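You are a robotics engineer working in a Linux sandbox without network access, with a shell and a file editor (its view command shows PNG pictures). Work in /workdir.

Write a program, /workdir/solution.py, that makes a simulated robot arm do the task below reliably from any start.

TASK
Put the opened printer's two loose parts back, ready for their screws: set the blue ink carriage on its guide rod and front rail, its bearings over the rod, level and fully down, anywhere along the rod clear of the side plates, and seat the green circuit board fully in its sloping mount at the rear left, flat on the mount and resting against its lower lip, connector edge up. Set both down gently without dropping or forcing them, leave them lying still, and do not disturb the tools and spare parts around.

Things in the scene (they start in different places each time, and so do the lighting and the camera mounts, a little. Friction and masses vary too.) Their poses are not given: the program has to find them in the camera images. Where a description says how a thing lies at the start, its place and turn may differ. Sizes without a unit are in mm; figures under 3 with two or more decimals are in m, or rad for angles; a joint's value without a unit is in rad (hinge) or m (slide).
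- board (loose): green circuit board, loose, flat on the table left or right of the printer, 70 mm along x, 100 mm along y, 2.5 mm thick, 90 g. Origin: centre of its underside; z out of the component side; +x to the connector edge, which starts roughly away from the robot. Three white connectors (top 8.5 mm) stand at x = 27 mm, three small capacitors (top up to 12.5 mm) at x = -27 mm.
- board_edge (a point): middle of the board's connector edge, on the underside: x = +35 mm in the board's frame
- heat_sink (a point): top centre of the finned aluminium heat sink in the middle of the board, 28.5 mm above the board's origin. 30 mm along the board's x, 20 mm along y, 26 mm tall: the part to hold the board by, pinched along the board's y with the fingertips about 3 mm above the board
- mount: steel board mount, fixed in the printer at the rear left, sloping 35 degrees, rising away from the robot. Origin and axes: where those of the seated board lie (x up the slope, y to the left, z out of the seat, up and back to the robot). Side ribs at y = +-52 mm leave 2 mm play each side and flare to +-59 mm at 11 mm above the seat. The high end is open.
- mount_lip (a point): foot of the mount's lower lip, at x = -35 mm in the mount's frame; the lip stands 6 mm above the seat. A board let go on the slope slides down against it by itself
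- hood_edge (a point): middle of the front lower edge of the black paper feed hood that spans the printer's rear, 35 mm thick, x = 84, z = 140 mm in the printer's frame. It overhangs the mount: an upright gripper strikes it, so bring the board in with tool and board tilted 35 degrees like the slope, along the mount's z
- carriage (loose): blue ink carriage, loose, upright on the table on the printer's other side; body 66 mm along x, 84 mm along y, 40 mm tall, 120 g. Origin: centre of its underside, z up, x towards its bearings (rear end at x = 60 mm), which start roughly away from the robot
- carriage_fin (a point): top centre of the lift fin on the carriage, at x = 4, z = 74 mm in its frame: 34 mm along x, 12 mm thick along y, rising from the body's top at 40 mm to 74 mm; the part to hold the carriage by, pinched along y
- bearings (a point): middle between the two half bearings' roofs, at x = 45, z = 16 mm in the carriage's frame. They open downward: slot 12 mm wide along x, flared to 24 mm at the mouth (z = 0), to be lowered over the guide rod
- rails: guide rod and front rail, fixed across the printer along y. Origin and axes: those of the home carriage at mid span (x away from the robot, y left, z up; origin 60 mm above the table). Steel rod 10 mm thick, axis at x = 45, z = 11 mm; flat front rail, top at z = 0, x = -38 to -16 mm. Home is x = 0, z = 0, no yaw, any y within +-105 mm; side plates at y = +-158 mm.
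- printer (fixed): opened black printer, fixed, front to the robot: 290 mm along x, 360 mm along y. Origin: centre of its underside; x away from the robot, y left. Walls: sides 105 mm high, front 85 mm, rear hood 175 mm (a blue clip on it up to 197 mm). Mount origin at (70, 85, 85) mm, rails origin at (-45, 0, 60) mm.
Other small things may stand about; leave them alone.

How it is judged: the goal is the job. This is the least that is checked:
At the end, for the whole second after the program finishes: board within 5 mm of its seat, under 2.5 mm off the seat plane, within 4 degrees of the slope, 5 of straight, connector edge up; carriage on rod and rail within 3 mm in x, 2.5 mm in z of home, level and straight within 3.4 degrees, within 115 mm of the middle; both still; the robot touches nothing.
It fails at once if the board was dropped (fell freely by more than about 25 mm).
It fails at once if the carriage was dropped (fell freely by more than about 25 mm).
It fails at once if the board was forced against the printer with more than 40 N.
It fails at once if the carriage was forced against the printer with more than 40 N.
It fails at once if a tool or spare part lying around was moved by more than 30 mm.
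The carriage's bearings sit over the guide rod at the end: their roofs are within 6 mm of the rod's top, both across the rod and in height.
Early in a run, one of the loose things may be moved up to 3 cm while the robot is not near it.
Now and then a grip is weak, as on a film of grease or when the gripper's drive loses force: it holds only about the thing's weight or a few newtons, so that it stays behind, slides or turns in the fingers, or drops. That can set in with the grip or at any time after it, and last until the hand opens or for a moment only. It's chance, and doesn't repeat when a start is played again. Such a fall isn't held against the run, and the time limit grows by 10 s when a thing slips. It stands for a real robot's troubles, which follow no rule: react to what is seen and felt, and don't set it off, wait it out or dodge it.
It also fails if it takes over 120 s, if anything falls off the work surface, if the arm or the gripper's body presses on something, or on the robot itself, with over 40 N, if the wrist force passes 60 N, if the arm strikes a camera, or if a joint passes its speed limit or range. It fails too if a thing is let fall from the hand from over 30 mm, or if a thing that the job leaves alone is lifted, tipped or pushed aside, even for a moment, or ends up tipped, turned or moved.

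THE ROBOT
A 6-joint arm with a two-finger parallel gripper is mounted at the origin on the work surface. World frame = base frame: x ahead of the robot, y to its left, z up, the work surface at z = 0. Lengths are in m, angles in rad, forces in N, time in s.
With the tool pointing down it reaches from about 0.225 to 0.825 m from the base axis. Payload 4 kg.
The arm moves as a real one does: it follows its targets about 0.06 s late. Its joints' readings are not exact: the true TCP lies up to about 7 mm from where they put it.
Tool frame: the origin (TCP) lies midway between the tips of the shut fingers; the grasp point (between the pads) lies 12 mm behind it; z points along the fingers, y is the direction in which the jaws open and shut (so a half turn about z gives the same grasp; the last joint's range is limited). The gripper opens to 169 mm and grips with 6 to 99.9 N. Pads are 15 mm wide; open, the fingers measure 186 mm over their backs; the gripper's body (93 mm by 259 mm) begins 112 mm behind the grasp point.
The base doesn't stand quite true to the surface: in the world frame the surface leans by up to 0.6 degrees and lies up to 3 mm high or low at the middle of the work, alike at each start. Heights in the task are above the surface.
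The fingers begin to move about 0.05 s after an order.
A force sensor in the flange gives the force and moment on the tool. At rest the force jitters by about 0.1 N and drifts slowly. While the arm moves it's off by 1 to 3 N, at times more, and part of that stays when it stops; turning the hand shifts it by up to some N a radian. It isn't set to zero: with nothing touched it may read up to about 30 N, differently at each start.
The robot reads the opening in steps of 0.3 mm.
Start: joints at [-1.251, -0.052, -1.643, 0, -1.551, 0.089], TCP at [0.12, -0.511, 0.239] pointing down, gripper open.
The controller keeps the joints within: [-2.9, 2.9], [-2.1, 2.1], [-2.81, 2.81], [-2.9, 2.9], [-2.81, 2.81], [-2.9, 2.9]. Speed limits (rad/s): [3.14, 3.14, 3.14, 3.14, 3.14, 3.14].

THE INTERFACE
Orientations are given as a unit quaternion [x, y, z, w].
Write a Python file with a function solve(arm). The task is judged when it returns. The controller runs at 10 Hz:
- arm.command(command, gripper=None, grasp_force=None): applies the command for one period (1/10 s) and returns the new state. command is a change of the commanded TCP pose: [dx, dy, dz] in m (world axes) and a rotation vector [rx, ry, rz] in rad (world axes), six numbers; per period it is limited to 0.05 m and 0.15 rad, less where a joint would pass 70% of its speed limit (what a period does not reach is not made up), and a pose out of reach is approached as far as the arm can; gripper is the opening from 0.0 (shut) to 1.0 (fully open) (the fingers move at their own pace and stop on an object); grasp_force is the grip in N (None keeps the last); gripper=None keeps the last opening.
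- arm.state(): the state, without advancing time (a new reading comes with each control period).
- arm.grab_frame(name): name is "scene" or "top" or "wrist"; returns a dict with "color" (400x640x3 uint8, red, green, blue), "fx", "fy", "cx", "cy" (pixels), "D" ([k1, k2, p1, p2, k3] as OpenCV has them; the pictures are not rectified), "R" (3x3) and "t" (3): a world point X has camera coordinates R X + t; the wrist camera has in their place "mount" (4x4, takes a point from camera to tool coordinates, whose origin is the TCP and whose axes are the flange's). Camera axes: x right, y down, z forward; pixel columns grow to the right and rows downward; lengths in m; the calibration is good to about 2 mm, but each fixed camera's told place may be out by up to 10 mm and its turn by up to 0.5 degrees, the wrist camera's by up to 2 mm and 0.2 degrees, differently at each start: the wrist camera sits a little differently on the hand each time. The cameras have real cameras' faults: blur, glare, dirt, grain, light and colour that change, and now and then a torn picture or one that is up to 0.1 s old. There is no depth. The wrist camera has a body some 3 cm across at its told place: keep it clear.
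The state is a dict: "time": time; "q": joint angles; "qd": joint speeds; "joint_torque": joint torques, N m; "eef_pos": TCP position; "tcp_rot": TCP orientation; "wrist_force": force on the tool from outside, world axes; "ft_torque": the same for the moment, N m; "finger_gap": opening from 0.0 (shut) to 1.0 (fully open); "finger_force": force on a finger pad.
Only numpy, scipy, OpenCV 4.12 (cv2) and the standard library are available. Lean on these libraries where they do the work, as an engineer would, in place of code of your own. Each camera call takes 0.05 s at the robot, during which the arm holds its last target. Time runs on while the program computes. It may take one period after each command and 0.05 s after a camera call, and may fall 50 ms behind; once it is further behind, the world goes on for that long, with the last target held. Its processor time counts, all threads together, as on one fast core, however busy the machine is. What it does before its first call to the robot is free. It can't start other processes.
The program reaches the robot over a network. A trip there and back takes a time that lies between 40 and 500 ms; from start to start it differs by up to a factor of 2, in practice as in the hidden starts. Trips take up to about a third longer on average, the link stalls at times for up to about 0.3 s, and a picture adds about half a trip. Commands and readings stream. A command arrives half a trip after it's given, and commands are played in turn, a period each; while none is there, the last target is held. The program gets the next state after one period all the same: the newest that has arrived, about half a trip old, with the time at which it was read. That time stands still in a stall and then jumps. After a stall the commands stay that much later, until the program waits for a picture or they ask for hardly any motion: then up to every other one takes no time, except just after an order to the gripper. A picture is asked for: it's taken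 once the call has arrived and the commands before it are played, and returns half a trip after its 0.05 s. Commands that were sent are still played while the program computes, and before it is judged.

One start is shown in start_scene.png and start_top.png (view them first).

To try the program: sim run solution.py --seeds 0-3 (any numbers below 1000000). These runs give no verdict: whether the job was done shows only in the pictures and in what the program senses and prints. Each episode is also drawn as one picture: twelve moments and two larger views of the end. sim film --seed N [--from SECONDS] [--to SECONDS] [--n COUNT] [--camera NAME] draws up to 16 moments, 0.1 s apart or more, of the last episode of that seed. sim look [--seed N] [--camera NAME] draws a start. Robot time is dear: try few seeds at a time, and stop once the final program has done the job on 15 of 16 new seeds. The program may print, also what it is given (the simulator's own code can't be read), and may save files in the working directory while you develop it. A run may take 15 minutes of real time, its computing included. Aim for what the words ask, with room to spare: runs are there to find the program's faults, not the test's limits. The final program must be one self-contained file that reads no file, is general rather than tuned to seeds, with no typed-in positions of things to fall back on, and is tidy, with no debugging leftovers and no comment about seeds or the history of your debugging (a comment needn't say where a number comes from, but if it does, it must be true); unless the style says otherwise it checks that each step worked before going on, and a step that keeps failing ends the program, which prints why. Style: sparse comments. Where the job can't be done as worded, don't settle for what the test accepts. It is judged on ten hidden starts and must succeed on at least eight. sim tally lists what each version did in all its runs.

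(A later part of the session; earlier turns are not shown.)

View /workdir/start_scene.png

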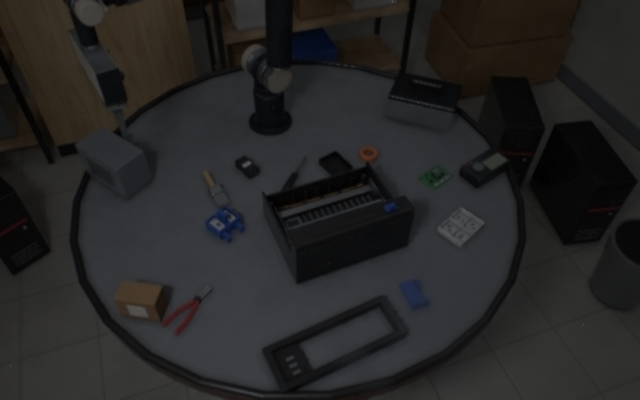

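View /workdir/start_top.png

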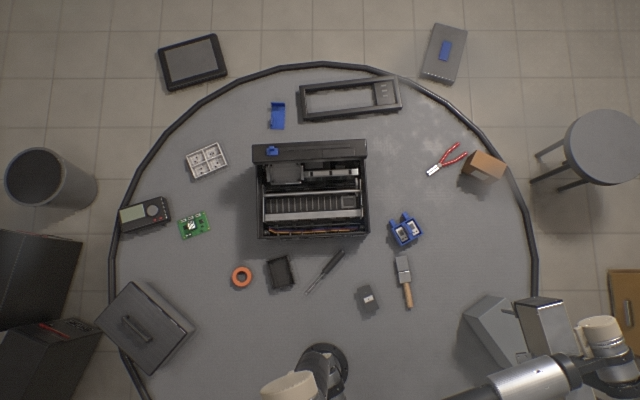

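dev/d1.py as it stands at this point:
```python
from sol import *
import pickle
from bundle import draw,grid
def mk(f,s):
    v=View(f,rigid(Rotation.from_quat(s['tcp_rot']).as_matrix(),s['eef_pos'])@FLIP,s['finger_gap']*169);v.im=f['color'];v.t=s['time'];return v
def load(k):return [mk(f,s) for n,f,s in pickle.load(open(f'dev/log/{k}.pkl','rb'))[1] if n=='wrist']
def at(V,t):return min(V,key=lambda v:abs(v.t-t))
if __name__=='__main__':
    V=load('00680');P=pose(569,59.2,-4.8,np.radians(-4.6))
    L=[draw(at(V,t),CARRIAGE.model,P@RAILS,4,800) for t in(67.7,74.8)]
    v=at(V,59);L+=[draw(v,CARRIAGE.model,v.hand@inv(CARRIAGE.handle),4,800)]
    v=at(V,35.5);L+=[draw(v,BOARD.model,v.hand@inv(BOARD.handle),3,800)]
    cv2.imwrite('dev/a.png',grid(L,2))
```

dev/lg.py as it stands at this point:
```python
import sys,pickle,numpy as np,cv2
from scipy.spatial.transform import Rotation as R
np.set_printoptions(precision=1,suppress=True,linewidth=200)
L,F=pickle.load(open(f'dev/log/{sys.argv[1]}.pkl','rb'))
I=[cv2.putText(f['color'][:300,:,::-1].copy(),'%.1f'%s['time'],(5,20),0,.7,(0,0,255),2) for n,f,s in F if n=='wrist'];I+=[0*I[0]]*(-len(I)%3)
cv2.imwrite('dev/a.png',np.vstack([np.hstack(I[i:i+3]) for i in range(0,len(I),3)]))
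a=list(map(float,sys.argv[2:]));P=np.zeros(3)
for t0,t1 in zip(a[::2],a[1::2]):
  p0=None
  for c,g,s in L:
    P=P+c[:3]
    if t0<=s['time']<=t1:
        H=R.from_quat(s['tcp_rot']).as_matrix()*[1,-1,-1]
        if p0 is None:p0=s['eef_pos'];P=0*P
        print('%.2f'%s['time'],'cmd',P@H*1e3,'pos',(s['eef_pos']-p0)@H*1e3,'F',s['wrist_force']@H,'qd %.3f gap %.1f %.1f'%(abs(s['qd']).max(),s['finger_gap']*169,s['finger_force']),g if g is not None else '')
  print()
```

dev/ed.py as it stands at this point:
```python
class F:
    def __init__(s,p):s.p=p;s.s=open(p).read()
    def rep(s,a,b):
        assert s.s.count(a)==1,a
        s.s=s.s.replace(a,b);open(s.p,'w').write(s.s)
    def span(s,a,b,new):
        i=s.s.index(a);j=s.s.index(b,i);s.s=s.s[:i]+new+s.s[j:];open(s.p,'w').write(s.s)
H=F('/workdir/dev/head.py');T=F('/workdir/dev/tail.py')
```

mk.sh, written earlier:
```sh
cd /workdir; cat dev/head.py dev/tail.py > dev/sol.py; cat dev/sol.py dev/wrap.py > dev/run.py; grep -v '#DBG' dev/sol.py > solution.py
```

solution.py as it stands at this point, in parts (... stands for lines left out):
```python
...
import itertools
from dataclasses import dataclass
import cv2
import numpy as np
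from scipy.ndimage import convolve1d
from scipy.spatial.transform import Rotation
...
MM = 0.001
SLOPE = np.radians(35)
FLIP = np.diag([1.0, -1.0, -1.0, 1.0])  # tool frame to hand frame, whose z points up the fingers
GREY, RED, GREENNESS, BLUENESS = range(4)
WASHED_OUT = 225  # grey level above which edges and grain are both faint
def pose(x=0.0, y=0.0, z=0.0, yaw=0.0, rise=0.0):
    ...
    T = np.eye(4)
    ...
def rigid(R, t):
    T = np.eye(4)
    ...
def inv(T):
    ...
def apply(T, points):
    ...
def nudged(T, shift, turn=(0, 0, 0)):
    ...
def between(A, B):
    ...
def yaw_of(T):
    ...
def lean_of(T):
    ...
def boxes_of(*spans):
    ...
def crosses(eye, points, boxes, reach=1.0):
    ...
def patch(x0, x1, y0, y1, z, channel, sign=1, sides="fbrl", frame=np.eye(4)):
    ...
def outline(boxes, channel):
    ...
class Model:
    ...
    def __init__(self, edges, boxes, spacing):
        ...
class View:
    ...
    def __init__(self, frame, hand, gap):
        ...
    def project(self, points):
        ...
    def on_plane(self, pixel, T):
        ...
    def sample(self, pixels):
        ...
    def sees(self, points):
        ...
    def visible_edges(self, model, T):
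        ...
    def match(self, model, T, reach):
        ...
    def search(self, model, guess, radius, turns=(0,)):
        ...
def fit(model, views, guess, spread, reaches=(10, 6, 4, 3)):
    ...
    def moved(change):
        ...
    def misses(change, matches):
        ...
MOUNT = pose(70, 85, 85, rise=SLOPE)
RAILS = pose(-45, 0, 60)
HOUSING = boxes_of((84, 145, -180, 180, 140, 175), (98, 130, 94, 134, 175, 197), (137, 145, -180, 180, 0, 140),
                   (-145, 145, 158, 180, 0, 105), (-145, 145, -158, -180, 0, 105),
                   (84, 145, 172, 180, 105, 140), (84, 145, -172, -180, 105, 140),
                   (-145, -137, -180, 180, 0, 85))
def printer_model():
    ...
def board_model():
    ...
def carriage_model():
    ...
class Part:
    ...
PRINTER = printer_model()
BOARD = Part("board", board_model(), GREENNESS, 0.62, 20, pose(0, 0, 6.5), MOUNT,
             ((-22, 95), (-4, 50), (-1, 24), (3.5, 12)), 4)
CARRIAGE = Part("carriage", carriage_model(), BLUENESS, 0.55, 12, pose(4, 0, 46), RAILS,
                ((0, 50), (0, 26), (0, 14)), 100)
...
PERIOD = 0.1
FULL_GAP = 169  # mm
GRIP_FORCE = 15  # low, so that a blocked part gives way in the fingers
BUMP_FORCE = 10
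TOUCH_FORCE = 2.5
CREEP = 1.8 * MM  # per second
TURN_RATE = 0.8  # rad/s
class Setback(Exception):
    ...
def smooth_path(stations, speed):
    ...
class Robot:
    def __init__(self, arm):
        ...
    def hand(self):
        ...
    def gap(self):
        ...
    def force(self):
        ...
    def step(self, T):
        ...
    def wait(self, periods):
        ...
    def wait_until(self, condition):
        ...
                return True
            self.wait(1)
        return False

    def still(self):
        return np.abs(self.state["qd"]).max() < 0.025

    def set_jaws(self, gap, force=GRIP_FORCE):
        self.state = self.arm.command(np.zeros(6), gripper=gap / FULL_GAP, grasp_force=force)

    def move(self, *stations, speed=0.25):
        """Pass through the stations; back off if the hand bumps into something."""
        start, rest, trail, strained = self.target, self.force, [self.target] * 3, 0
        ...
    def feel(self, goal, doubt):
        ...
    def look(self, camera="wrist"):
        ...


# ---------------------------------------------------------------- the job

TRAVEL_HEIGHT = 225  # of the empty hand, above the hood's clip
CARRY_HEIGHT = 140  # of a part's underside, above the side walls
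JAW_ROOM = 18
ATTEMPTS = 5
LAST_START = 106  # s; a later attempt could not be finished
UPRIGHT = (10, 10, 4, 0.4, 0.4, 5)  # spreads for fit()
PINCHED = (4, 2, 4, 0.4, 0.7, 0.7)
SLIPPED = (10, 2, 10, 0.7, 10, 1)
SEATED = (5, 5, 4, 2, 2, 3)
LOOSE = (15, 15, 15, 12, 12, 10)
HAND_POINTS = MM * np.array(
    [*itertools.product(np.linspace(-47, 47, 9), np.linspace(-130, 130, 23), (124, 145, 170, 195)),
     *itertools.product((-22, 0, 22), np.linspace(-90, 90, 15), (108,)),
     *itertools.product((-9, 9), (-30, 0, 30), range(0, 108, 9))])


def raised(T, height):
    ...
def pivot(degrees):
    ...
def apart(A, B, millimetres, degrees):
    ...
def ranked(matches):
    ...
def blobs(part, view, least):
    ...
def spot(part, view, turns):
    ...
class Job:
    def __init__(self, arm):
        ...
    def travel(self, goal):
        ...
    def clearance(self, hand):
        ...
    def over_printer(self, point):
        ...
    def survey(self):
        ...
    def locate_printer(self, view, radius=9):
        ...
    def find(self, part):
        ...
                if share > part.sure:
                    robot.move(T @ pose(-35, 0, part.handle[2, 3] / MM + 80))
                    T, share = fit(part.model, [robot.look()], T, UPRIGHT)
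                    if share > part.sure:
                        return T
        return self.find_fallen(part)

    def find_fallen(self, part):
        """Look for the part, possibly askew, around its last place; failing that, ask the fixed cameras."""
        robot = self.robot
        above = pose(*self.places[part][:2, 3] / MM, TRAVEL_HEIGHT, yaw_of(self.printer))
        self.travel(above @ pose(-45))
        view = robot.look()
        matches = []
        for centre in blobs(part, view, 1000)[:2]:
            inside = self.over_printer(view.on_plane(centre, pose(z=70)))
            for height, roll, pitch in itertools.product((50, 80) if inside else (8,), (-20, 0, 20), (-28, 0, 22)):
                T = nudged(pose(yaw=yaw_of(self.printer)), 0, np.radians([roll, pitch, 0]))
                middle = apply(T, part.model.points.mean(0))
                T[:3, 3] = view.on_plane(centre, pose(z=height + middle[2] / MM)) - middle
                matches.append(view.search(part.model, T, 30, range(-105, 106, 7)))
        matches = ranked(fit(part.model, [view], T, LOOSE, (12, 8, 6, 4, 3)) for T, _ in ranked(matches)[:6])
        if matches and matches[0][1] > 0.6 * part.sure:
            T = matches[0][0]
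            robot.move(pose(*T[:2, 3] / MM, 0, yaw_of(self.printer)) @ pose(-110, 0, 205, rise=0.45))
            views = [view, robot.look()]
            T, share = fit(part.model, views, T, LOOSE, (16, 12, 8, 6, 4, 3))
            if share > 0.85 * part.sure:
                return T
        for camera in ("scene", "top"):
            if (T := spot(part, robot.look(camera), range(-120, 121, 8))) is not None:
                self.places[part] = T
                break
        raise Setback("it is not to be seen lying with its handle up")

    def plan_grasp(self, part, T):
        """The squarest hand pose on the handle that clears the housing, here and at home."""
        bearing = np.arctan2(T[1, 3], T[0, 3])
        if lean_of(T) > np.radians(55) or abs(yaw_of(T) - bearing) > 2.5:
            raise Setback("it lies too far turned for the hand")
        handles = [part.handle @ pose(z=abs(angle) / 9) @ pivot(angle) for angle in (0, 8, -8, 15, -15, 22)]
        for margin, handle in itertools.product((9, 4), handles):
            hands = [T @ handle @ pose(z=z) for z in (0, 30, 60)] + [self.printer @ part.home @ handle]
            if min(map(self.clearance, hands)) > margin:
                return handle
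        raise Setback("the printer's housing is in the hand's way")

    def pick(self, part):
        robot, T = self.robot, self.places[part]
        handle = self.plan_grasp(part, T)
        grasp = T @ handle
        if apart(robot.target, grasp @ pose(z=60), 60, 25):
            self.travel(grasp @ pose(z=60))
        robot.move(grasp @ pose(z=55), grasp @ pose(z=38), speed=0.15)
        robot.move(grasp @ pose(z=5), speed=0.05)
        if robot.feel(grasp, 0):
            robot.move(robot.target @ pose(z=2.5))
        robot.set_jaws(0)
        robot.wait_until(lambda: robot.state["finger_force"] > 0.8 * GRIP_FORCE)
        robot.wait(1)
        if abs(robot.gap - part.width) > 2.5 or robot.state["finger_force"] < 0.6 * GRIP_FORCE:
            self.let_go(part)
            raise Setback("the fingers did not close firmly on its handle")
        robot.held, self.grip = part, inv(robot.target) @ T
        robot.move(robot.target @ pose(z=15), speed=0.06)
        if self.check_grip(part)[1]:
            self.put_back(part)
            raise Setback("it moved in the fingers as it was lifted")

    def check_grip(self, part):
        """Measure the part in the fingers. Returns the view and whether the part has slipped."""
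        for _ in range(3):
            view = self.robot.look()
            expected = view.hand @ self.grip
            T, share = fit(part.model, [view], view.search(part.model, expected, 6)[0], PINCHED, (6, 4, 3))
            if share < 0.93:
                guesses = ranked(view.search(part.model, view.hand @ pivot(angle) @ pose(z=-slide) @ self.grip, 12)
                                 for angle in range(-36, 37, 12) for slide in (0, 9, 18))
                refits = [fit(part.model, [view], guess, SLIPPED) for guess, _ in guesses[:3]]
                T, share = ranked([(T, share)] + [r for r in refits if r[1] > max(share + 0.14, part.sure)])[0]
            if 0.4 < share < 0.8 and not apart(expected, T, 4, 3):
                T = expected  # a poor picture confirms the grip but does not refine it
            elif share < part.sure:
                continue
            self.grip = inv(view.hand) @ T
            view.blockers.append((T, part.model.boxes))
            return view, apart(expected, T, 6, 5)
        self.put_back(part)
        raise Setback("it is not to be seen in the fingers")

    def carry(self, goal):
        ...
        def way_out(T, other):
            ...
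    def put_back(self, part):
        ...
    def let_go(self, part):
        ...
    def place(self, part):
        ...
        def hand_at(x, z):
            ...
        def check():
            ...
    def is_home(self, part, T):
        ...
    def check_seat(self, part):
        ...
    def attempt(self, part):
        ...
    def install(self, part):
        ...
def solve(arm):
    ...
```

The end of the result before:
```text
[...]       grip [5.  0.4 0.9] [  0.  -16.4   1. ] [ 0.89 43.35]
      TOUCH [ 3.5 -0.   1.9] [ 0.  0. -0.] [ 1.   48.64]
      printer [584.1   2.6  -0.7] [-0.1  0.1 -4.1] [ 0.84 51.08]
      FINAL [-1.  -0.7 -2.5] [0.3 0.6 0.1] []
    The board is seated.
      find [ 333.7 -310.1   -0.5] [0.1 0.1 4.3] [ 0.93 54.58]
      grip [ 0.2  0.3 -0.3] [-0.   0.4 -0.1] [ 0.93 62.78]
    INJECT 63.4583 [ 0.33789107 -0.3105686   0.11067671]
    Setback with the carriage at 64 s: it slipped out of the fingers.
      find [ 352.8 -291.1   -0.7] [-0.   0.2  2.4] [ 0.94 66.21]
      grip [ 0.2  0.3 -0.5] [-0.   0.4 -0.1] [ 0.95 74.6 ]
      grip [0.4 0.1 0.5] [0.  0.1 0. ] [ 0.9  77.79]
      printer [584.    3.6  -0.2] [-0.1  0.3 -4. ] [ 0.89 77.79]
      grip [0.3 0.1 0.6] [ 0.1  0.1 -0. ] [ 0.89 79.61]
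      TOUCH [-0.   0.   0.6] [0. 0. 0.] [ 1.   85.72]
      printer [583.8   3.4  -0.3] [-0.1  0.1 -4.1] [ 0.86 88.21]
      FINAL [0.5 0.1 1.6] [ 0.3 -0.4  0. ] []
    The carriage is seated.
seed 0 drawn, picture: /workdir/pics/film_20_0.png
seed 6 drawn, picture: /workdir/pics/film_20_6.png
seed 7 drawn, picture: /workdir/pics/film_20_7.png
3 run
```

```bash
cd /workdir; cat > dev/fr.py <<'E'
from d1 import *
import sys
L=[]
for a in sys.argv[1:]:
    k,ts=a.split(':');V=load(k)
    for t in ts.split(','):
        v=at(V,float(t));L.append(cv2.putText(v.im[:300,:,::-1].copy(),'%s %.1f'%(k,v.t),(5,20),0,.7,(0,0,255),2))
cv2.imwrite('dev/a.png',grid(L,3))
E
python3 dev/fr.py 44578:15.6,37.5,40.8,48.5,52,55.5 44173:17,32.4,44.9 23873:20.5,27,30.5,38.1,39.9,43.3
```

View /workdir/dev/a.png

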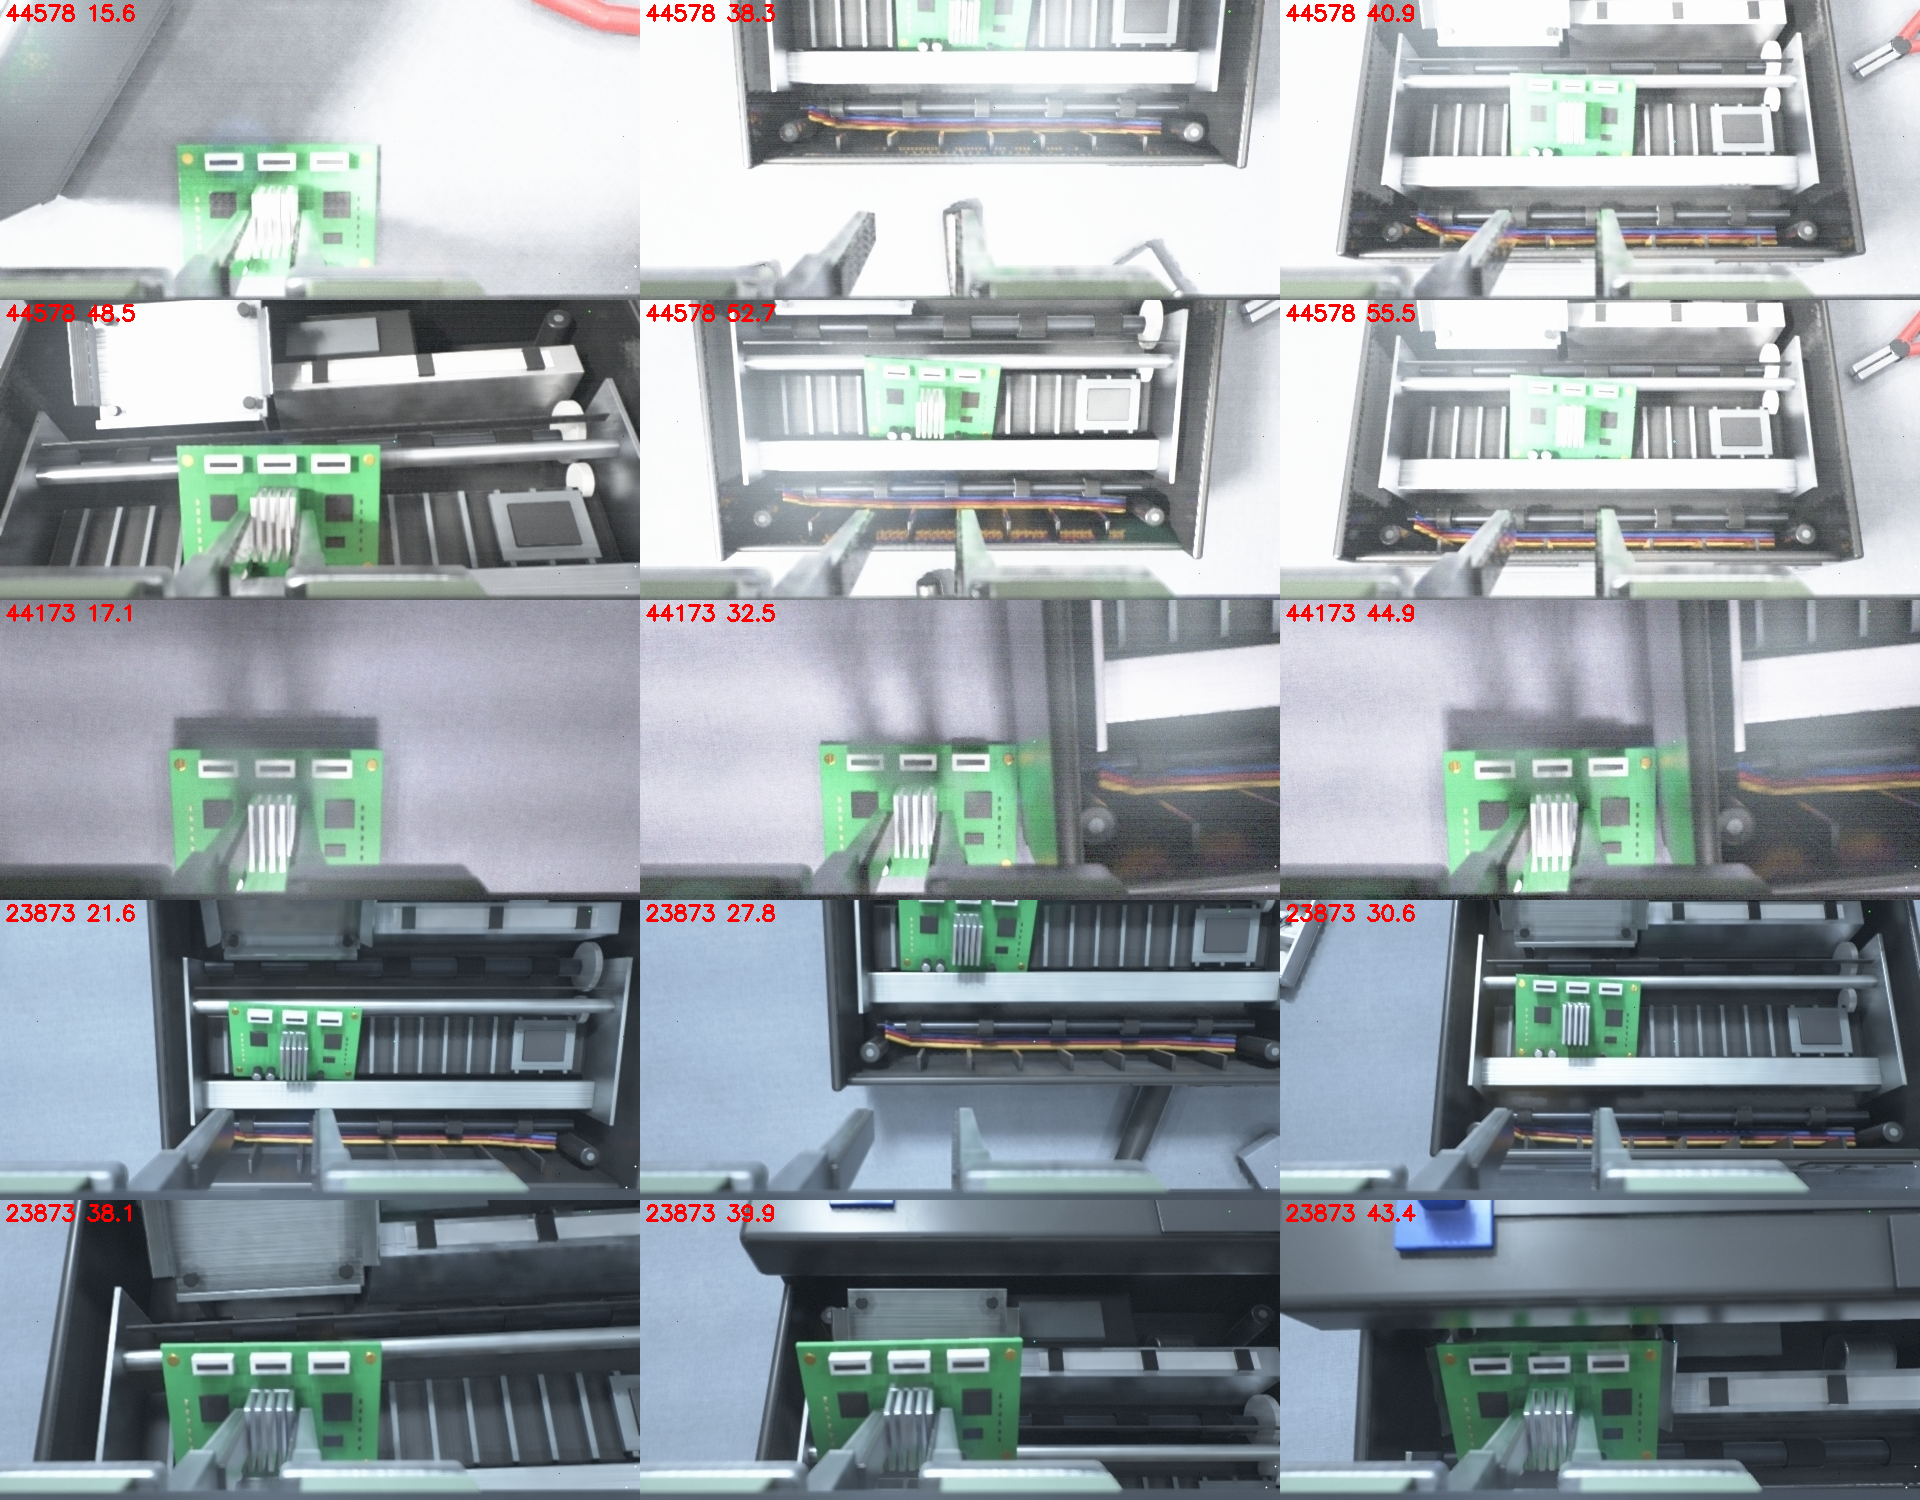

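```bash
cd /workdir; cat > dev/d5.py <<'E'
from d1 import *
for k,ts in(('44578',(15.6,27.7,48.5)),('44173',(17,32.4,44.9,47.6,50.3,54.8)),('23873',(15.8,38.1,39.9,43.3))):
  V=load(k)
  for t in ts:
    v=at(V,t);G=v.hand@inv(BOARD.handle)
    g=ranked(v.search(BOARD.model,v.hand@pivot(a)@pose(z=-s)@inv(BOARD.handle),12) for a in range(-36,37,12) for s in(0,9,18))
    T,q=ranked(fit(BOARD.model,[v],x,LOOSE) for x,_ in g[:3])[0];show(f'{k} {t}',inv(G)@T,q)
V=load('44578');v=at(V,15.6);w=at(V,27.7)
cv2.imwrite('dev/a.png',np.hstack([draw(x,BOARD.model,x.hand@inv(BOARD.handle)@pose(1,-.7),3,800)[:600] for x in(v,w)]))
E
python3 dev/d5.py; python3 dev/lg.py 44173 42 45 | cut -c1-120;python3 dev/lg.py 44578 13 15.7 60.5 63| cut -c1-120; python3 dev/d5.py >/dev/null
```

View /workdir/dev/a.png

```text
44578 15.6 [  0.5  -0.5 -16.3] [ 0.5 -0.4  0.2] [0.95]
44578 27.7 [ 1.  -0.8 -0.6] [ 0.3 -1.1  0.2] [0.83]
44578 48.5 [  0.3  -1.4 -11.5] [-1.5 -0.1  0.4] [1.]
44173 17 [ 0.1 -1.  -0.1] [ 0.2 -1.1 -0.2] [0.98]
44173 32.4 [ -0.1  -1.  -17.9] [ 0.  -1.  -0.1] [0.94]
44173 44.9 [-0.2  1.2 -1. ] [6.  0.4 0.2] [0.97]
44173 47.6 [-0.2  1.2  0.6] [5.7 2.7 0.2] [0.91]
44173 50.3 [-0.2  1.2  0. ] [ 6.3  1.8 -0. ] [0.95]
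44173 54.8 [-0.1  0.6  0.1] [5.  2.5 0.1] [0.81]
23873 15.8 [0.5 0.1 0.2] [-0.3  0.8  0. ] [1.]
23873 38.1 [4.8 0.3 1.5] [-0.1 -8.   0.5] [0.77]
23873 39.9 [7.8 0.4 1.9] [  0.2 -15.7   1.2] [0.77]
23873 43.3 [7.4 0.4 1. ] [  0.5 -18.4   0.8] [0.95]
42.00 cmd [0. 0. 0.] pos [0. 0. 0.] F [-11.8   8.8   1.7] qd 0.006 gap 37.9 0.0 
42.10 cmd [-0.   0.  -0.2] pos [-0.  -0.  -0.2] F [-11.7   8.9   1.7] qd 0.005 gap 37.9 0.0 
42.21 cmd [-0.   0.  -0.3] pos [-0.  -0.  -0.4] F [-11.7   9.3   1.6] qd 0.005 gap 37.9 0.0 
42.31 cmd [-0.   0.  -0.3] pos [-0.  -0.  -0.6] F [-11.5   9.1   1.5] qd 0.006 gap 37.9 0.0 
42.41 cmd [-0.   0.  -0.3] pos [-0.   0.  -0.7] F [-11.4   8.9   1.5] qd 0.007 gap 37.9 0.0 
42.51 cmd [-0.   0.  -0.3] pos [-0.  -0.  -0.9] F [-11.4   9.    1.5] qd 0.004 gap 37.9 0.0 
42.58 cmd [-0.   0.  -0.3] pos [-0. -0. -1.] F [-11.4   9.1   1.5] qd 0.002 gap 37.9 0.0 
42.70 cmd [-0.   0.  -0.3] pos [ 0.  -0.  -1.1] F [-11.2   9.1   1.6] qd 0.004 gap 37.9 0.0 
42.81 cmd [-0.   0.  -0.3] pos [-0.  -0.  -1.1] F [-11.5   8.8   1.4] qd 0.005 gap 37.9 0.0 0.0
42.90 cmd [-0.   0.  -0.3] pos [-0.  -0.  -1.1] F [-11.2   8.9   1.7] qd 0.003 gap 37.9 0.0 
42.99 cmd [-0.   0.  -0.3] pos [-0.  -0.  -1.1] F [-11.6   9.2   1.5] qd 0.003 gap 37.9 0.0 
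43.03 cmd [-0.   0.  -0.3] pos [ 0.   0.  -1.1] F [-11.3   8.9   1.6] qd 0.005 gap 37.9 0.0 
43.21 cmd [-0.   0.  -0.3] pos [-0.  -0.  -1.1] F [-11.3   8.9   1.7] qd 0.002 gap 27.7 0.0 
43.31 cmd [-0.  -0.  -0.3] pos [ 0.1  0.  -1.1] F [-10.9   8.5   2.3] qd 0.013 gap 19.8 15.0 
43.40 cmd [-0.  -0.  -0.3] pos [ 0.1  0.1 -1.1] F [-10.7   8.9   2.6] qd 0.003 gap 19.8 15.0 
43.48 cmd [0.  0.  0.3] pos [ 0.1  0.  -1.1] F [-11.    8.9   2.8] qd 0.004 gap 19.8 15.0 
43.56 cmd [0.  0.  2.2] pos [ 0.1  0.  -1. ] F [-10.9   9.1   2.6] qd 0.003 gap 19.8 15.0 
43.59 cmd [0.  0.  5.3] pos [ 0.1  0.1 -1.1] F [-10.9   9.    2.5] qd 0.003 gap 19.8 15.0 
43.77 cmd [0.  0.  9.1] pos [ 0.1  0.  -1.1] F [-10.8   8.9   2.4] qd 0.002 gap 19.8 15.0 
43.84 cmd [ 0.   0.  12.2] pos [ 0.1  0.  -1.1] F [-10.8   8.7   3. ] qd 0.004 gap 19.8 15.0 
43.99 cmd [ 0.   0.  14.1] pos [ 0.1  0.  -1.1] F [-10.7   9.    2.7] qd 0.002 gap 19.8 15.0 
44.09 cmd [-0.  -0.  14.7] pos [-0.4 -0.4 -0.7] F [-11.1   9.    0.4] qd 0.089 gap 19.8 15.0 
44.21 cmd [-0.1 -0.1 14.7] pos [-1.8 -1.9  1.6] F [-10.7   9.4  -8.6] qd 0.054 gap 20.1 15.0 
44.30 cmd [-0.1 -0.1 14.7] pos [-1.6 -2.9  4.8] F [-11.3   8.9 -10.3] qd 0.082 gap 20.6 15.2 
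44.36 cmd [-0.1 -0.1 14.7] pos [-1.2 -3.5  7.2] F [-10.2   5.4  -9.7] qd 0.096 gap 21.2 15.2 

13.04 cmd [0. 0. 0.] pos [0. 0. 0.] F [ -5.5   1.9 -13.6] qd 0.004 gap 37.9 0.0 
13.15 cmd [-0.   0.  -0.1] pos [-0.   0.  -0.2] F [ -5.4   1.7 -13.9] qd 0.005 gap 37.9 0.0 
13.21 cmd [-0.   0.  -0.1] pos [ 0.  -0.  -0.3] F [ -5.6   1.8 -13.8] qd 0.004 gap 37.9 0.0 
13.34 cmd [-0.   0.  -0.1] pos [-0.  -0.  -0.5] F [ -5.7   2.  -13.8] qd 0.005 gap 37.9 0.0 
13.43 cmd [-0.   0.  -0.1] pos [ 0.   0.  -0.6] F [ -5.7   2.  -13.8] qd 0.004 gap 37.9 0.0 
13.55 cmd [-0.   0.  -0.1] pos [ 0.   0.  -0.7] F [ -5.8   2.  -13.9] qd 0.003 gap 37.9 0.0 
13.65 cmd [-0.   0.  -0.1] pos [-0.  -0.  -0.7] F [ -5.7   2.2 -13.9] qd 0.003 gap 37.9 0.0 
13.73 cmd [-0.   0.  -0.1] pos [ 0.  -0.  -0.7] F [ -5.6   2.  -13.6] qd 0.004 gap 37.9 0.0 0.0
13.86 cmd [-0.   0.  -0.1] pos [ 0.   0.  -0.7] F [ -6.1   2.  -14. ] qd 0.003 gap 37.9 0.0 
13.93 cmd [-0.   0.  -0.1] pos [-0.   0.  -0.7] F [ -5.6   2.2 -13.6] qd 0.005 gap 37.9 0.0 
14.05 cmd [-0.   0.  -0.1] pos [-0.  -0.  -0.7] F [ -5.9   2.2 -13.9] qd 0.002 gap 24.3 0.0 
14.15 cmd [-0.   0.  -0.1] pos [-0.  -0.  -0.7] F [ -5.7   2.3 -12.3] qd 0.002 gap 19.8 15.0 
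14.22 cmd [-0.   0.  -0.1] pos [ 0.  -0.  -0.7] F [ -5.6   1.9 -12.3] qd 0.004 gap 19.8 15.0 
14.32 cmd [ 0.  -0.   0.5] pos [-0.   0.  -0.7] F [ -5.7   2.1 -13.4] qd 0.003 gap 20.1 7.3 
14.46 cmd [ 0.  -0.   2.4] pos [ 0.   0.  -0.7] F [ -5.9   1.9 -13.4] qd 0.002 gap 20.1 7.0 
14.56 cmd [ 0.  -0.   5.5] pos [-0.  -0.  -0.7] F [ -6.    1.9 -13.2] qd 0.001 gap 20.1 7.0 
14.64 cmd [ 0.  -0.   9.3] pos [-0.   0.  -0.7] F [ -6.1   1.9 -13.6] qd 0.004 gap 20.1 7.0 
14.72 cmd [-0.  -0.  12.4] pos [-0.   0.  -0.7] F [ -5.9   1.4 -13.1] qd 0.009 gap 20.1 7.0 
14.85 cmd [-0.   0.  14.3] pos [-0.7  1.4  0.9] F [ -6.    1.7 -15.8] qd 0.119 gap 20.1 7.0 
14.95 cmd [-0.   0.1 14.9] pos [-1.2  2.3  5.2] F [ -6.1   2.1 -15.6] qd 0.057 gap 19.8 7.0 
15.05 cmd [-0.   0.  14.9] pos [-0.6  1.2  9.7] F [ -6.3   1.8 -14.4] qd 0.046 gap 19.8 7.0 
15.15 cmd [-0.   0.  14.9] pos [-0.3  0.5 12.7] F [ -6.4   2.8 -15. ] qd 0.024 gap 19.8 7.0 
15.26 cmd [-0.   0.  14.9] pos [-0.1  0.3 13.9] F [ -6.1   2.2 -15.1] qd 0.006 gap 19.8 7.0 

60.53 cmd [0. 0. 0.] pos [0. 0. 0.] F [-11.4   2.7 -14. ] qd 0.005 gap 37.9 0.0 
60.62 cmd [0. 0. 0.] pos [-0.   0.  -0.1] F [-11.5   2.7 -13.9] qd 0.004 gap 37.9 0.0 
60.73 cmd [0. 0. 0.] pos [ 0.  -0.  -0.4] F [-11.4   2.6 -14. ] qd 0.004 gap 37.9 0.0 
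60.84 cmd [0. 0. 0.] pos [ 0.   0.  -0.5] F [-11.1   2.7 -13.8] qd 0.004 gap 37.9 0.0 
60.93 cmd [0. 0. 0.] pos [-0.   0.  -0.5] F [-11.3   2.6 -14. ] qd 0.004 gap 37.9 0.0 
61.04 cmd [0. 0. 0.] pos [-0.   0.  -0.5] F [-11.5   2.5 -13.7] qd 0.002 gap 37.9 0.0 
61.13 cmd [0. 0. 0.] pos [-0.1  0.  -0.5] F [-11.4   2.4 -14. ] qd 0.003 gap 37.9 0.0 0.0
61.23 cmd [0. 0. 0.] pos [-0.   0.  -0.5] F [-11.4   2.3 -13.9] qd 0.003 gap 37.9 0.0 
61.30 cmd [0. 0. 0.] pos [-0.   0.  -0.5] F [-11.4   2.4 -13.9] qd 0.003 gap 37.9 0.0 
61.42 cmd [0. 0. 0.] pos [-0.   0.  -0.5] F [-11.3   2.7 -13.6] qd 0.002 gap 29.4 0.0 
61.49 cmd [0. 0. 0.] pos [-0.   0.2 -0.5] F [-12.2   3.  -10.5] qd 0.086 gap 20.4 14.8 
61.65 cmd [0. 0. 0.] pos [ 0.   0.1 -0.5] F [-12.8   2.7 -11.1] qd 0.002 gap 20.4 14.8 
61.71 cmd [0.  0.  0.6] pos [ 0.   0.2 -0.5] F [-12.7   2.7 -11. ] qd 0.002 gap 20.4 14.8 
61.84 cmd [0.  0.  2.5] pos [ 0.   0.1 -0.5] F [-12.6   2.6 -10.7] qd 0.004 gap 20.4 14.8 
61.95 cmd [0.  0.  5.6] pos [ 0.   0.1 -0.5] F [-12.7   2.8 -11.1] qd 0.005 gap 20.4 14.8 
62.06 cmd [0.  0.  9.4] pos [ 0.   0.1 -0.3] F [-12.8   2.4 -13.7] qd 0.019 gap 20.4 14.7 
62.13 cmd [ 0.   0.  12.5] pos [0.1 0.2 0.6] F [-11.6   1.4 -18.4] qd 0.218 gap 20.1 14.7 
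62.20 cmd [-0.   0.  14.4] pos [-0.2  0.3  2.3] F [-12.4  -0.1 -20.8] qd 0.080 gap 19.8 15.0 
62.27 cmd [-0.  0. 15.] pos [-0.5  0.5  4.8] F [-13.    0.8 -23.3] qd 0.102 gap 19.8 15.0 
62.43 cmd [ 0.   0.  13.1] pos [ 2.   1.4 11.6] F [ -9.8   2.8 -14.9] qd 0.094 gap 19.8 15.0 
62.55 cmd [0.  0.  9.4] pos [ 1.6  2.2 14.3] F [-11.2   2.5 -16.7] qd 0.027 gap 19.8 15.0 
62.63 cmd [0.  0.  5.6] pos [ 1.8  2.  14.8] F [-10.4   3.3 -19.1] qd 0.010 gap 19.8 15.0 
62.75 cmd [-0.   0.   1.9] pos [ 1.6  1.4 14.1] F [-10.2   3.  -13.5] qd 0.044 gap 19.8 15.0 
62.84 cmd [-0.  0.  0.] pos [ 2.   0.7 11.3] F [ -8.6   2.9 -13.2] qd 0.100 gap 19.8 15.0 
62.93 cmd [-0.  0.  0.] pos [0.6 0.1 7.4] F [-11.5   2.8 -14.1] qd 0.101 gap 19.8 15.0 0.22485207100591717
```

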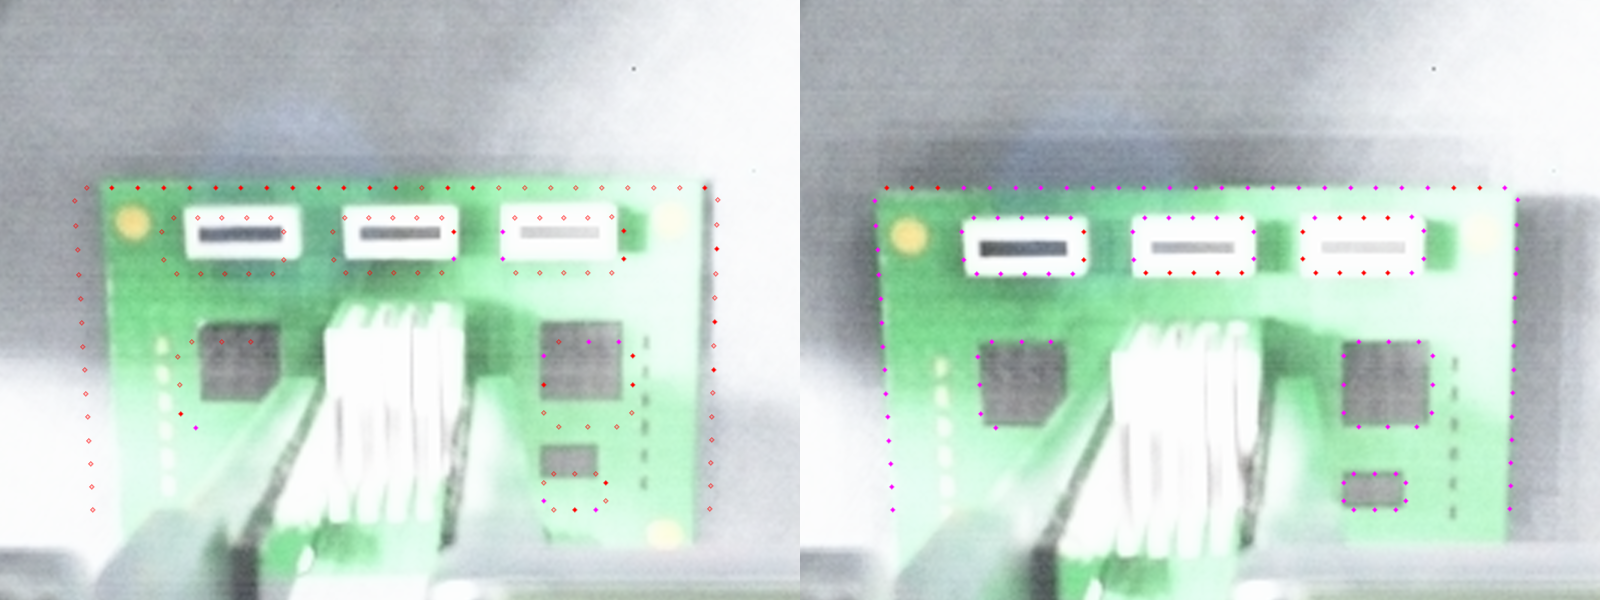

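```bash
cd /workdir/dev; python3 - <<'E'
from ed import *
T.rep("SLIPPED = (10, 2, 10, 0.7, 10, 1)","SLIPPED = (10, 3, 10, 2, 10, 1)")
T.rep("ATTEMPTS = 5","ATTEMPTS = 7")
T.rep("refits = [fit(part.model, [view], guess, SLIPPED) for","refits = [fit(part.model, [view], guess, SLIPPED, WIDE) for")
T.rep("""                T, share = ranked([(T, share)] + [r for r in refits if r[1] > max(share + 0.14, part.sure)])[0]
""","""                needed = max(share + min(0.14, (1 - share) * 0.6), part.sure)
                T, share = ranked([(T, share)] + [refit for refit in refits if refit[1] > needed])[0]
""")
T.rep("if share < 0.93:","if share < 0.86:")
T.rep("return view, apart(expected, T, 6, 5)","return view, apart(expected, T, 6, 7)")
T.rep("HAND_POINTS =","WIDE = (12, 8, 6, 6, 4, 4, 3, 3)  # reaches for fit() from a poor guess\nHAND_POINTS =")
T.span("    def find_fallen","    def plan_grasp",'''    def match_askew(self, part, view, centre):
        """The best fit to a blob for a part that may lean any way: pose and share."""
        inside = self.over_printer(view.on_plane(centre, pose(z=70)))
        guesses = []
        for height, roll, pitch in itertools.product((58, 85) if inside else (8,), (-20, 0, 20), (-30, 0, 24)):
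            T = nudged(pose(yaw=yaw_of(self.printer)), 0, np.radians([roll, pitch, 0]))
            middle = apply(T, part.model.points.mean(0))
            T[:3, 3] = view.on_plane(centre, pose(z=height + middle[2] / MM)) - middle
            guesses.append(view.search(part.model, T, 30, range(-105, 106, 7)))
        return ranked(fit(part.model, [view], T, LOOSE, WIDE) for T, _ in ranked(guesses)[:5])[0]

    def find_fallen(self, part):
        """Look for the part around its last place; failing that, ask the fixed cameras."""
        robot = self.robot
        self.travel(pose(*self.places[part][:2, 3] / MM, TRAVEL_HEIGHT, yaw_of(self.printer), 0.15) @ pose(-45))
        view = robot.look()
        centres = [c for c in blobs(part, view, 900) if view.sees(view.on_plane(c, pose())[None])[0]]
        matches = ranked(self.match_askew(part, view, centre) for centre in centres[:2])
        for T, share in matches: show("  fallen", T, share, robot.state["time"])  #DBG
        if matches and matches[0][1] > 0.75 * part.sure:
            T = self.places[part] = matches[0][0]
            viewpoints = [T @ part.handle @ pose(-35, 0, z) for z in (90, 130)]
            self.travel(next((V for V in viewpoints if lean_of(V) < 0.8 and self.clearance(V) > 12), robot.target))
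            view = robot.look()
            T, share = fit(part.model, [view], view.search(part.model, T, 15)[0], LOOSE, WIDE)
            show("  fallen2", T, share, robot.state["time"])  #DBG
            if share > part.sure:
                return T
        else:
            for camera in ("scene", "top"):
                if (T := spot(part, robot.look(camera), range(-120, 121, 8))) is not None:
                    self.places[part] = T
                    break
        raise Setback("it is not to be seen lying with its handle up")

    def way_free(self, part, T):
        """The shift that takes a part out from under the front rail or away from the outer wall."""
        local = inv(self.printer) @ T
        x, y, z = apply(local, part.model.points).T
        if self.over_printer(T[:3, 3]):
            tucked = x[(x < -0.056) & (x > -0.085) & (z < 0.057)]
            if len(tucked) and local[0, 3] > -0.06:
                ahead = np.cross(self.printer[:3, 1], T[:3, 2])
                return ahead / np.linalg.norm(ahead) * (-0.049 - tucked.min())
        elif ((np.abs(x) < 0.145) & (np.abs(y) < 0.19)).any():
            return self.printer[:3, 1] * np.sign(local[1, 3]) * 10 * MM
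        return np.zeros(3)

''')
T.rep("""        robot.move(robot.target @ pose(z=15), speed=0.06)
        if self.check_grip(part)[1]:
            self.put_back(part)
            raise Setback("it moved in the fingers as it was lifted")
""","""        free = nudged(robot.target, self.way_free(part, T))
        robot.move(free @ pose(z=2), free @ pose(z=15), speed=0.04)
        if self.check_grip(part)[1] or not robot.squeezing():
            self.put_back(part)
            raise Setback("the grip gave way as it was lifted")
""")
T.rep("""robot.wait_until(lambda: robot.state["finger_force"] > 0.8 * GRIP_FORCE)""","robot.wait_until(robot.squeezing)")
T.rep("""robot.state["finger_force"] < 0.6 * GRIP_FORCE:""","not robot.squeezing():")
T.rep("""    def set_jaws""","""    def squeezing(self):
        return self.state["finger_force"] > 0.75 * GRIP_FORCE

    def set_jaws""")
E
cd ..; sh dev/mk.sh; cat dev/run.py dev/inj.py > dev/runi.py; sim run dev/runi.py --seeds 0,1,5,8 | grep -v -e gap -e near -e '  or ' -e '  printer'
```

```text
seed 0: ran (109.97 s, 19.81 s of it while the program computed)
  peaks (forces smoothed over 0.04 s; joint_speed as a share of its limit): {'wrist_N': 59.52, 'joint_speed': 0.46}
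  printed:
    log 44578
      find [ 525.  -331.8    1.1] [ 0.  -0.  34.5] [1.   7.58]
      grip [ 1.  -0.7 -0.6] [0.  0.1 0.3] [ 0.84 15.84]
    INJECT 17.5167 [ 0.55462187 -0.19891414  0.15188267]
    Setback with the board at 18 s: it slipped out of the fingers.
      fallen [582.2 -59.9  67.2] [  0.8 -29.9  -2.4] [ 0.7  20.38]
      fallen2 [579.9 -60.4  61.4] [  2.4 -32.7  -2.9] [ 0.8  23.48]
      FINAL [-95. -88.  39.] [ 0.6  2.2 -2.5] []
      grip [ 0.4 -0.9 -4.4] [-0.   0.4 -0.4] [ 0.94 30.88]
      grip [ 0.4 -0.9 -1.9] [ 0.   0.3 -0.5] [ 0.65 32.65]
      grip [ 0.2 -1.1 -3.6] [-0.1  0.3 -0.6] [ 0.54 35.19]
      TOUCH [3.5 0.  1.9] [ 0.  0. -0.] [ 1.   40.61]
      FINAL [-0.6 -1.9 -1.9] [-0.1 -0.2 -0. ] []
    The board is seated.
      find [410.6 352.6   1.6] [ 0.   0.1 10.6] [ 0.83 47.86]
      grip [ 0.1 -0.7 -0.5] [ 0.   0.2 -0. ] [ 0.73 56.26]
    INJECT 58.6667 [0.5193239  0.07142175 0.18577429]
    Setback with the carriage at 59 s: it slipped out of the fingers.
      fallen [520.8 -43.   64.3] [ -2.1 -30.8   1.2] [ 0.58 61.08]
      fallen2 [524.9 -40.8  54.3] [  1.8 -42.2  -0.9] [ 0.57 64.64]
      FINAL [-40.4  17.3  -3. ] [  1.5 -42.3  -1. ] []
      grip [ 2.9 -0.6 -0.2] [-0.  -0.3 -0.2] [ 0.59 71.6 ]
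      grip [ 6.  -0.5  1.3] [ 0.  -0.2  0.1] [ 0.4  74.29]
    The carriage has slipped in the fingers.
    Setback with the carriage at 79 s: the hand bumped into something.
      fallen [484.5 -42.4  54.6] [ 4.9 20.8  2.8] [ 0.32 81.25]
    Setback with the carriage at 85 s: it is not to be seen lying with its handle up.
      fallen [493.7 -33.7  85.6] [20.3 -4.9 -1.6] [ 0.3  86.76]
    Setback with the carriage at 91 s: it is not to be seen lying with its handle up.
      fallen [493.9 -33.6  85.9] [20.4 -5.1 -1.7] [ 0.31 92.72]
    Setback with the carriage at 97 s: it is not to be seen lying with its handle up.
      fallen [493.7 -33.8  85.7] [20.2 -5.  -1.6] [ 0.31 98.44]
    Setback with the carriage at 102 s: it is not to be seen lying with its handle up.
      fallen [494.2 -40.3  68.5] [ 7.2 -5.7 -0.2] [  0.32 104.12]
    Setback with the carriage at 108 s: it is not to be seen lying with its handle up.
    Stopped: no attempts or time left for the carriage; at the last one, it is not to be seen lying with its handle up.
seed 1: ran (81.53 s, 4.96 s of it while the program computed)
  peaks (forces smoothed over 0.04 s; joint_speed as a share of its limit): {'wrist_N': 16.5, 'joint_speed': 0.26}
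  printed:
    log 12508
      find [ 536.2 -382.2   -1.1] [ 0.   0.  -2.4] [1.   8.44]
      grip [ 1.1  2.8 -1.6] [0.  0.1 0. ] [ 0.45 16.82]
    Setback with the board at 19 s: the grip gave way as it was lifted.
      find [ 535.9 -379.8   -0.9] [ 0.   0.  -2.4] [ 1.   20.55]
      grip [0.8 1.2 0.4] [ 0.1 -0.1 -0.1] [ 1.   28.88]
    INJECT 31.5 [0.58344628 0.00542172 0.15353163]
    Setback with the board at 32 s: it slipped out of the fingers.
      fallen [538.6 142.1  62.5] [  0.   -1.2 -56.8] [ 1.   34.31]
      fallen2 [539.8 141.2  60.7] [ -0.9   0.4 -56.8] [ 1.   37.99]
      FINAL [-131.   -31.1   63.8] [-32.4  15.8 -66.6] []
      grip [0.1 1.  0.1] [ 0.  -0.2 -0. ] [ 0.95 44.92]
      grip [ 0.2  1.1 -0.1] [ 0.  -0.2 -0.1] [ 1.   47.91]
      grip [-0.   1.2 -0.3] [ 0.1 -0.3 -0.1] [ 1.   50.31]
      TOUCH [3.5 0.  1.2] [-0.  0.  0.] [ 1.   55.91]
      FINAL [-0.3 -0.7  1.1] [ 0.7  1.  -0.1] []
    The board is seated.
      find [473.1 413.7   0.5] [-0.   0.   9.5] [ 1.   61.24]
      grip [0.7 1.  1. ] [0.  0.5 0. ] [ 0.86 69.43]
      grip [0.7 1.2 0.7] [-0.   0.6 -0. ] [ 0.88 72.59]
    INJECT 73.1333 [0.57736803 0.09055951 0.14888172]
      grip [ 3.5  2.7 -2. ] [-0.1  0.7 -0.2] [ 0.36 74.16]
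    The carriage has slipped in the fingers.
    Setback with the carriage at 75 s: it slipped out of the fingers.
      fallen [573.8  80.   59. ] [0.4 0.7 3.9] [ 0.97 76.38]
      fallen2 [573.9  80.5  60.1] [0.2 0.4 4.1] [ 1.   80.07]
      FINAL [ -0.8 -10.8  -0.2] [ 0.3 -0.  -1.3] []
    The carriage is seated.
seed 5: ran (72.09 s, 7.11 s of it while the program computed)
  peaks (forces smoothed over 0.04 s; joint_speed as a share of its limit): {'wrist_N': 8.71, 'joint_speed': 0.37}
  printed:
    log 19226
      find [434.5 316.8  -0.9] [ -0.   -0.  -17.7] [0.98 7.99]
      grip [ 0.7 -0.9  0.4] [ 0.   0.  -0.2] [ 0.95 16.58]
    INJECT 18.2833 [0.49708645 0.19434493 0.15148235]
      grip [-5.6 -3.7 -0.4] [ 0.   0.  -0.4] [ 0.23 19.52]
    Setback with the board at 20 s: it slipped out of the fingers.
      fallen [484.4 128.2  64.3] [19.5 25.6 42.3] [ 0.28 21.93]
    Setback with the board at 23 s: it is not to be seen lying with its handle up.
      find [484.5  79.    0. ] [   0.    -0.  -105.1] [ 0.12 27.77]
      find [485.   76.6   0.5] [   0.     0.  -108.9] [ 0.23 28.67]
      fallen [523.4  50.2  44.7] [-31.3  19.1 -40.7] [ 0.65 32.88]
      fallen2 [514.7  51.8  50.9] [-34.6  17.9 -37.2] [ 0.12 36.37]
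    Setback with the board at 36 s: it is not to be seen lying with its handle up.
      fallen [488.4  82.8  66.7] [ 11.4  30.7 -19.1] [ 0.31 39.18]
    Setback with the board at 41 s: it is not to be seen lying with its handle up.
      find [486.   79.3  -0.2] [   0.     0.  -108.6] [ 0.25 45.37]
      find [488.3  85.6  -0.4] [   0.    -0.  -109.4] [ 0.24 46.31]
      fallen [526.3  51.5  56.1] [-26.    8.7 -32.3] [ 0.54 50.53]
      fallen2 [517.6  64.4  61.7] [-23.8   5.5 -30.5] [ 0.14 53.83]
    Setback with the board at 54 s: it is not to be seen lying with its handle up.
      fallen [509.   67.1  63.4] [ 31.  -16.9 -41.9] [ 0.34 56.52]
    Setback with the board at 58 s: it is not to be seen lying with its handle up.
      find [495.3 119.6  -0.1] [  -0.     0.  -108.8] [ 0.28 62.57]
      find [495.8 120.5  -0.2] [  -0.     0.  -109.1] [ 0.27 63.39]
      fallen [526.6  75.4  67.8] [ 12.   24.9 -13.9] [ 0.76 67.54]
      fallen2 [528.3  60.4  66.2] [ 11.6  28.6 -14.5] [ 0.17 70.67]
    Setback with the board at 71 s: it is not to be seen lying with its handle up.
    Stopped: no attempts or time left for the board; at the last one, it is not to be seen lying with its handle up.
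seed 8: ran (98.13 s, 8.52 s of it while the program computed)
  peaks (forces smoothed over 0.04 s; joint_speed as a share of its limit): {'wrist_N': 27.26, 'joint_speed': 0.34}
  printed:
    log 01892
      find [469.8 364.6   0.2] [-0.  -0.  -0.6] [1.   8.24]
      grip [ 0.2  0.1 -0.2] [ 0.  -0.1 -0.2] [ 1.   17.05]
      grip [0.4 0.1 0.5] [-0.  -0.  -0.2] [ 1.   19.87]
    INJECT 20.7917 [0.52237201 0.09996928 0.1422073 ]
    Setback with the board at 22 s: it slipped out of the fingers.
      fallen [545.8 101.1  65. ] [  1.2 -37.    2.8] [ 0.83 24.16]
      fallen2 [544.   99.3  61.1] [ -0.7 -32.5   3.2] [ 0.94 27.59]
      FINAL [-46.   -0.7   6.7] [-0.8  2.6 -0. ] []
      grip [ 2.7 -0.2  2.6] [-0.  -0.  -0.1] [ 0.46 34.55]
    Setback with the board at 37 s: the grip gave way as it was lifted.
      fallen [546.6 101.8  64.2] [  1.3 -39.1   2.5] [ 0.87 39.72]
      fallen2 [544.7 100.2  60.8] [ -0.4 -34.    3. ] [ 0.94 43.11]
      FINAL [-45.7   0.1   6. ] [-0.5  1.  -0.2] []
      grip [ 2.9 -0.3  2.7] [0.  0.  0.9] [ 0.55 50.33]
    Setback with the board at 53 s: the grip gave way as it was lifted.
      fallen [546.6 100.1  64.8] [  1.2 -39.5   2.6] [ 0.89 55.89]
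      fallen2 [544.4  98.5  60.7] [ -0.5 -33.    3.2] [ 0.95 59.45]
      FINAL [-46.   -1.6   6.1] [-0.5  2.  -0. ] []
      grip [ 1.7  0.3 -0.1] [-0.   0.1 -0.1] [ 0.61 66.62]
    Setback with the board at 70 s: the grip gave way as it was lifted.
      fallen [543.   98.9  64.7] [ -0.2 -30.8   3.2] [ 0.86 72.31]
      fallen2 [542.1  97.8  61.8] [ -0.8 -27.5   3.2] [ 0.96 75.62]
      FINAL [-47.3  -2.1   8.4] [-0.9  7.5 -0.1] []
      grip [ 3.1 -0.1  1.1] [0.  0.  0.7] [ 0.5  82.78]
    Setback with the board at 87 s: the grip gave way as it was lifted.
      fallen [510.9 100.8  66.3] [15.9 -3.   1.9] [ 0.48 88.6 ]
      fallen2 [511.2 114.3  74.6] [ 18.8 -11.1   0. ] [ 0.36 91.71]
    Setback with the board at 92 s: it is not to be seen lying with its handle up.
      fallen [511.3  96.1  99.1] [ -1.1 -14.2   2.5] [ 0.44 93.77]
    Setback with the board at 96 s: it is not to be seen lying with its handle up.
    Stopped: no attempts or time left for the board; at the last one, it is not to be seen lying with its handle up.
seed 0 drawn, picture: /workdir/pics/film_24_0.png
seed 1 drawn, picture: /workdir/pics/film_24_1.png
seed 5 drawn, picture: /workdir/pics/film_24_5.png
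seed 8 drawn, picture: /workdir/pics/film_24_8.png
4 run
```

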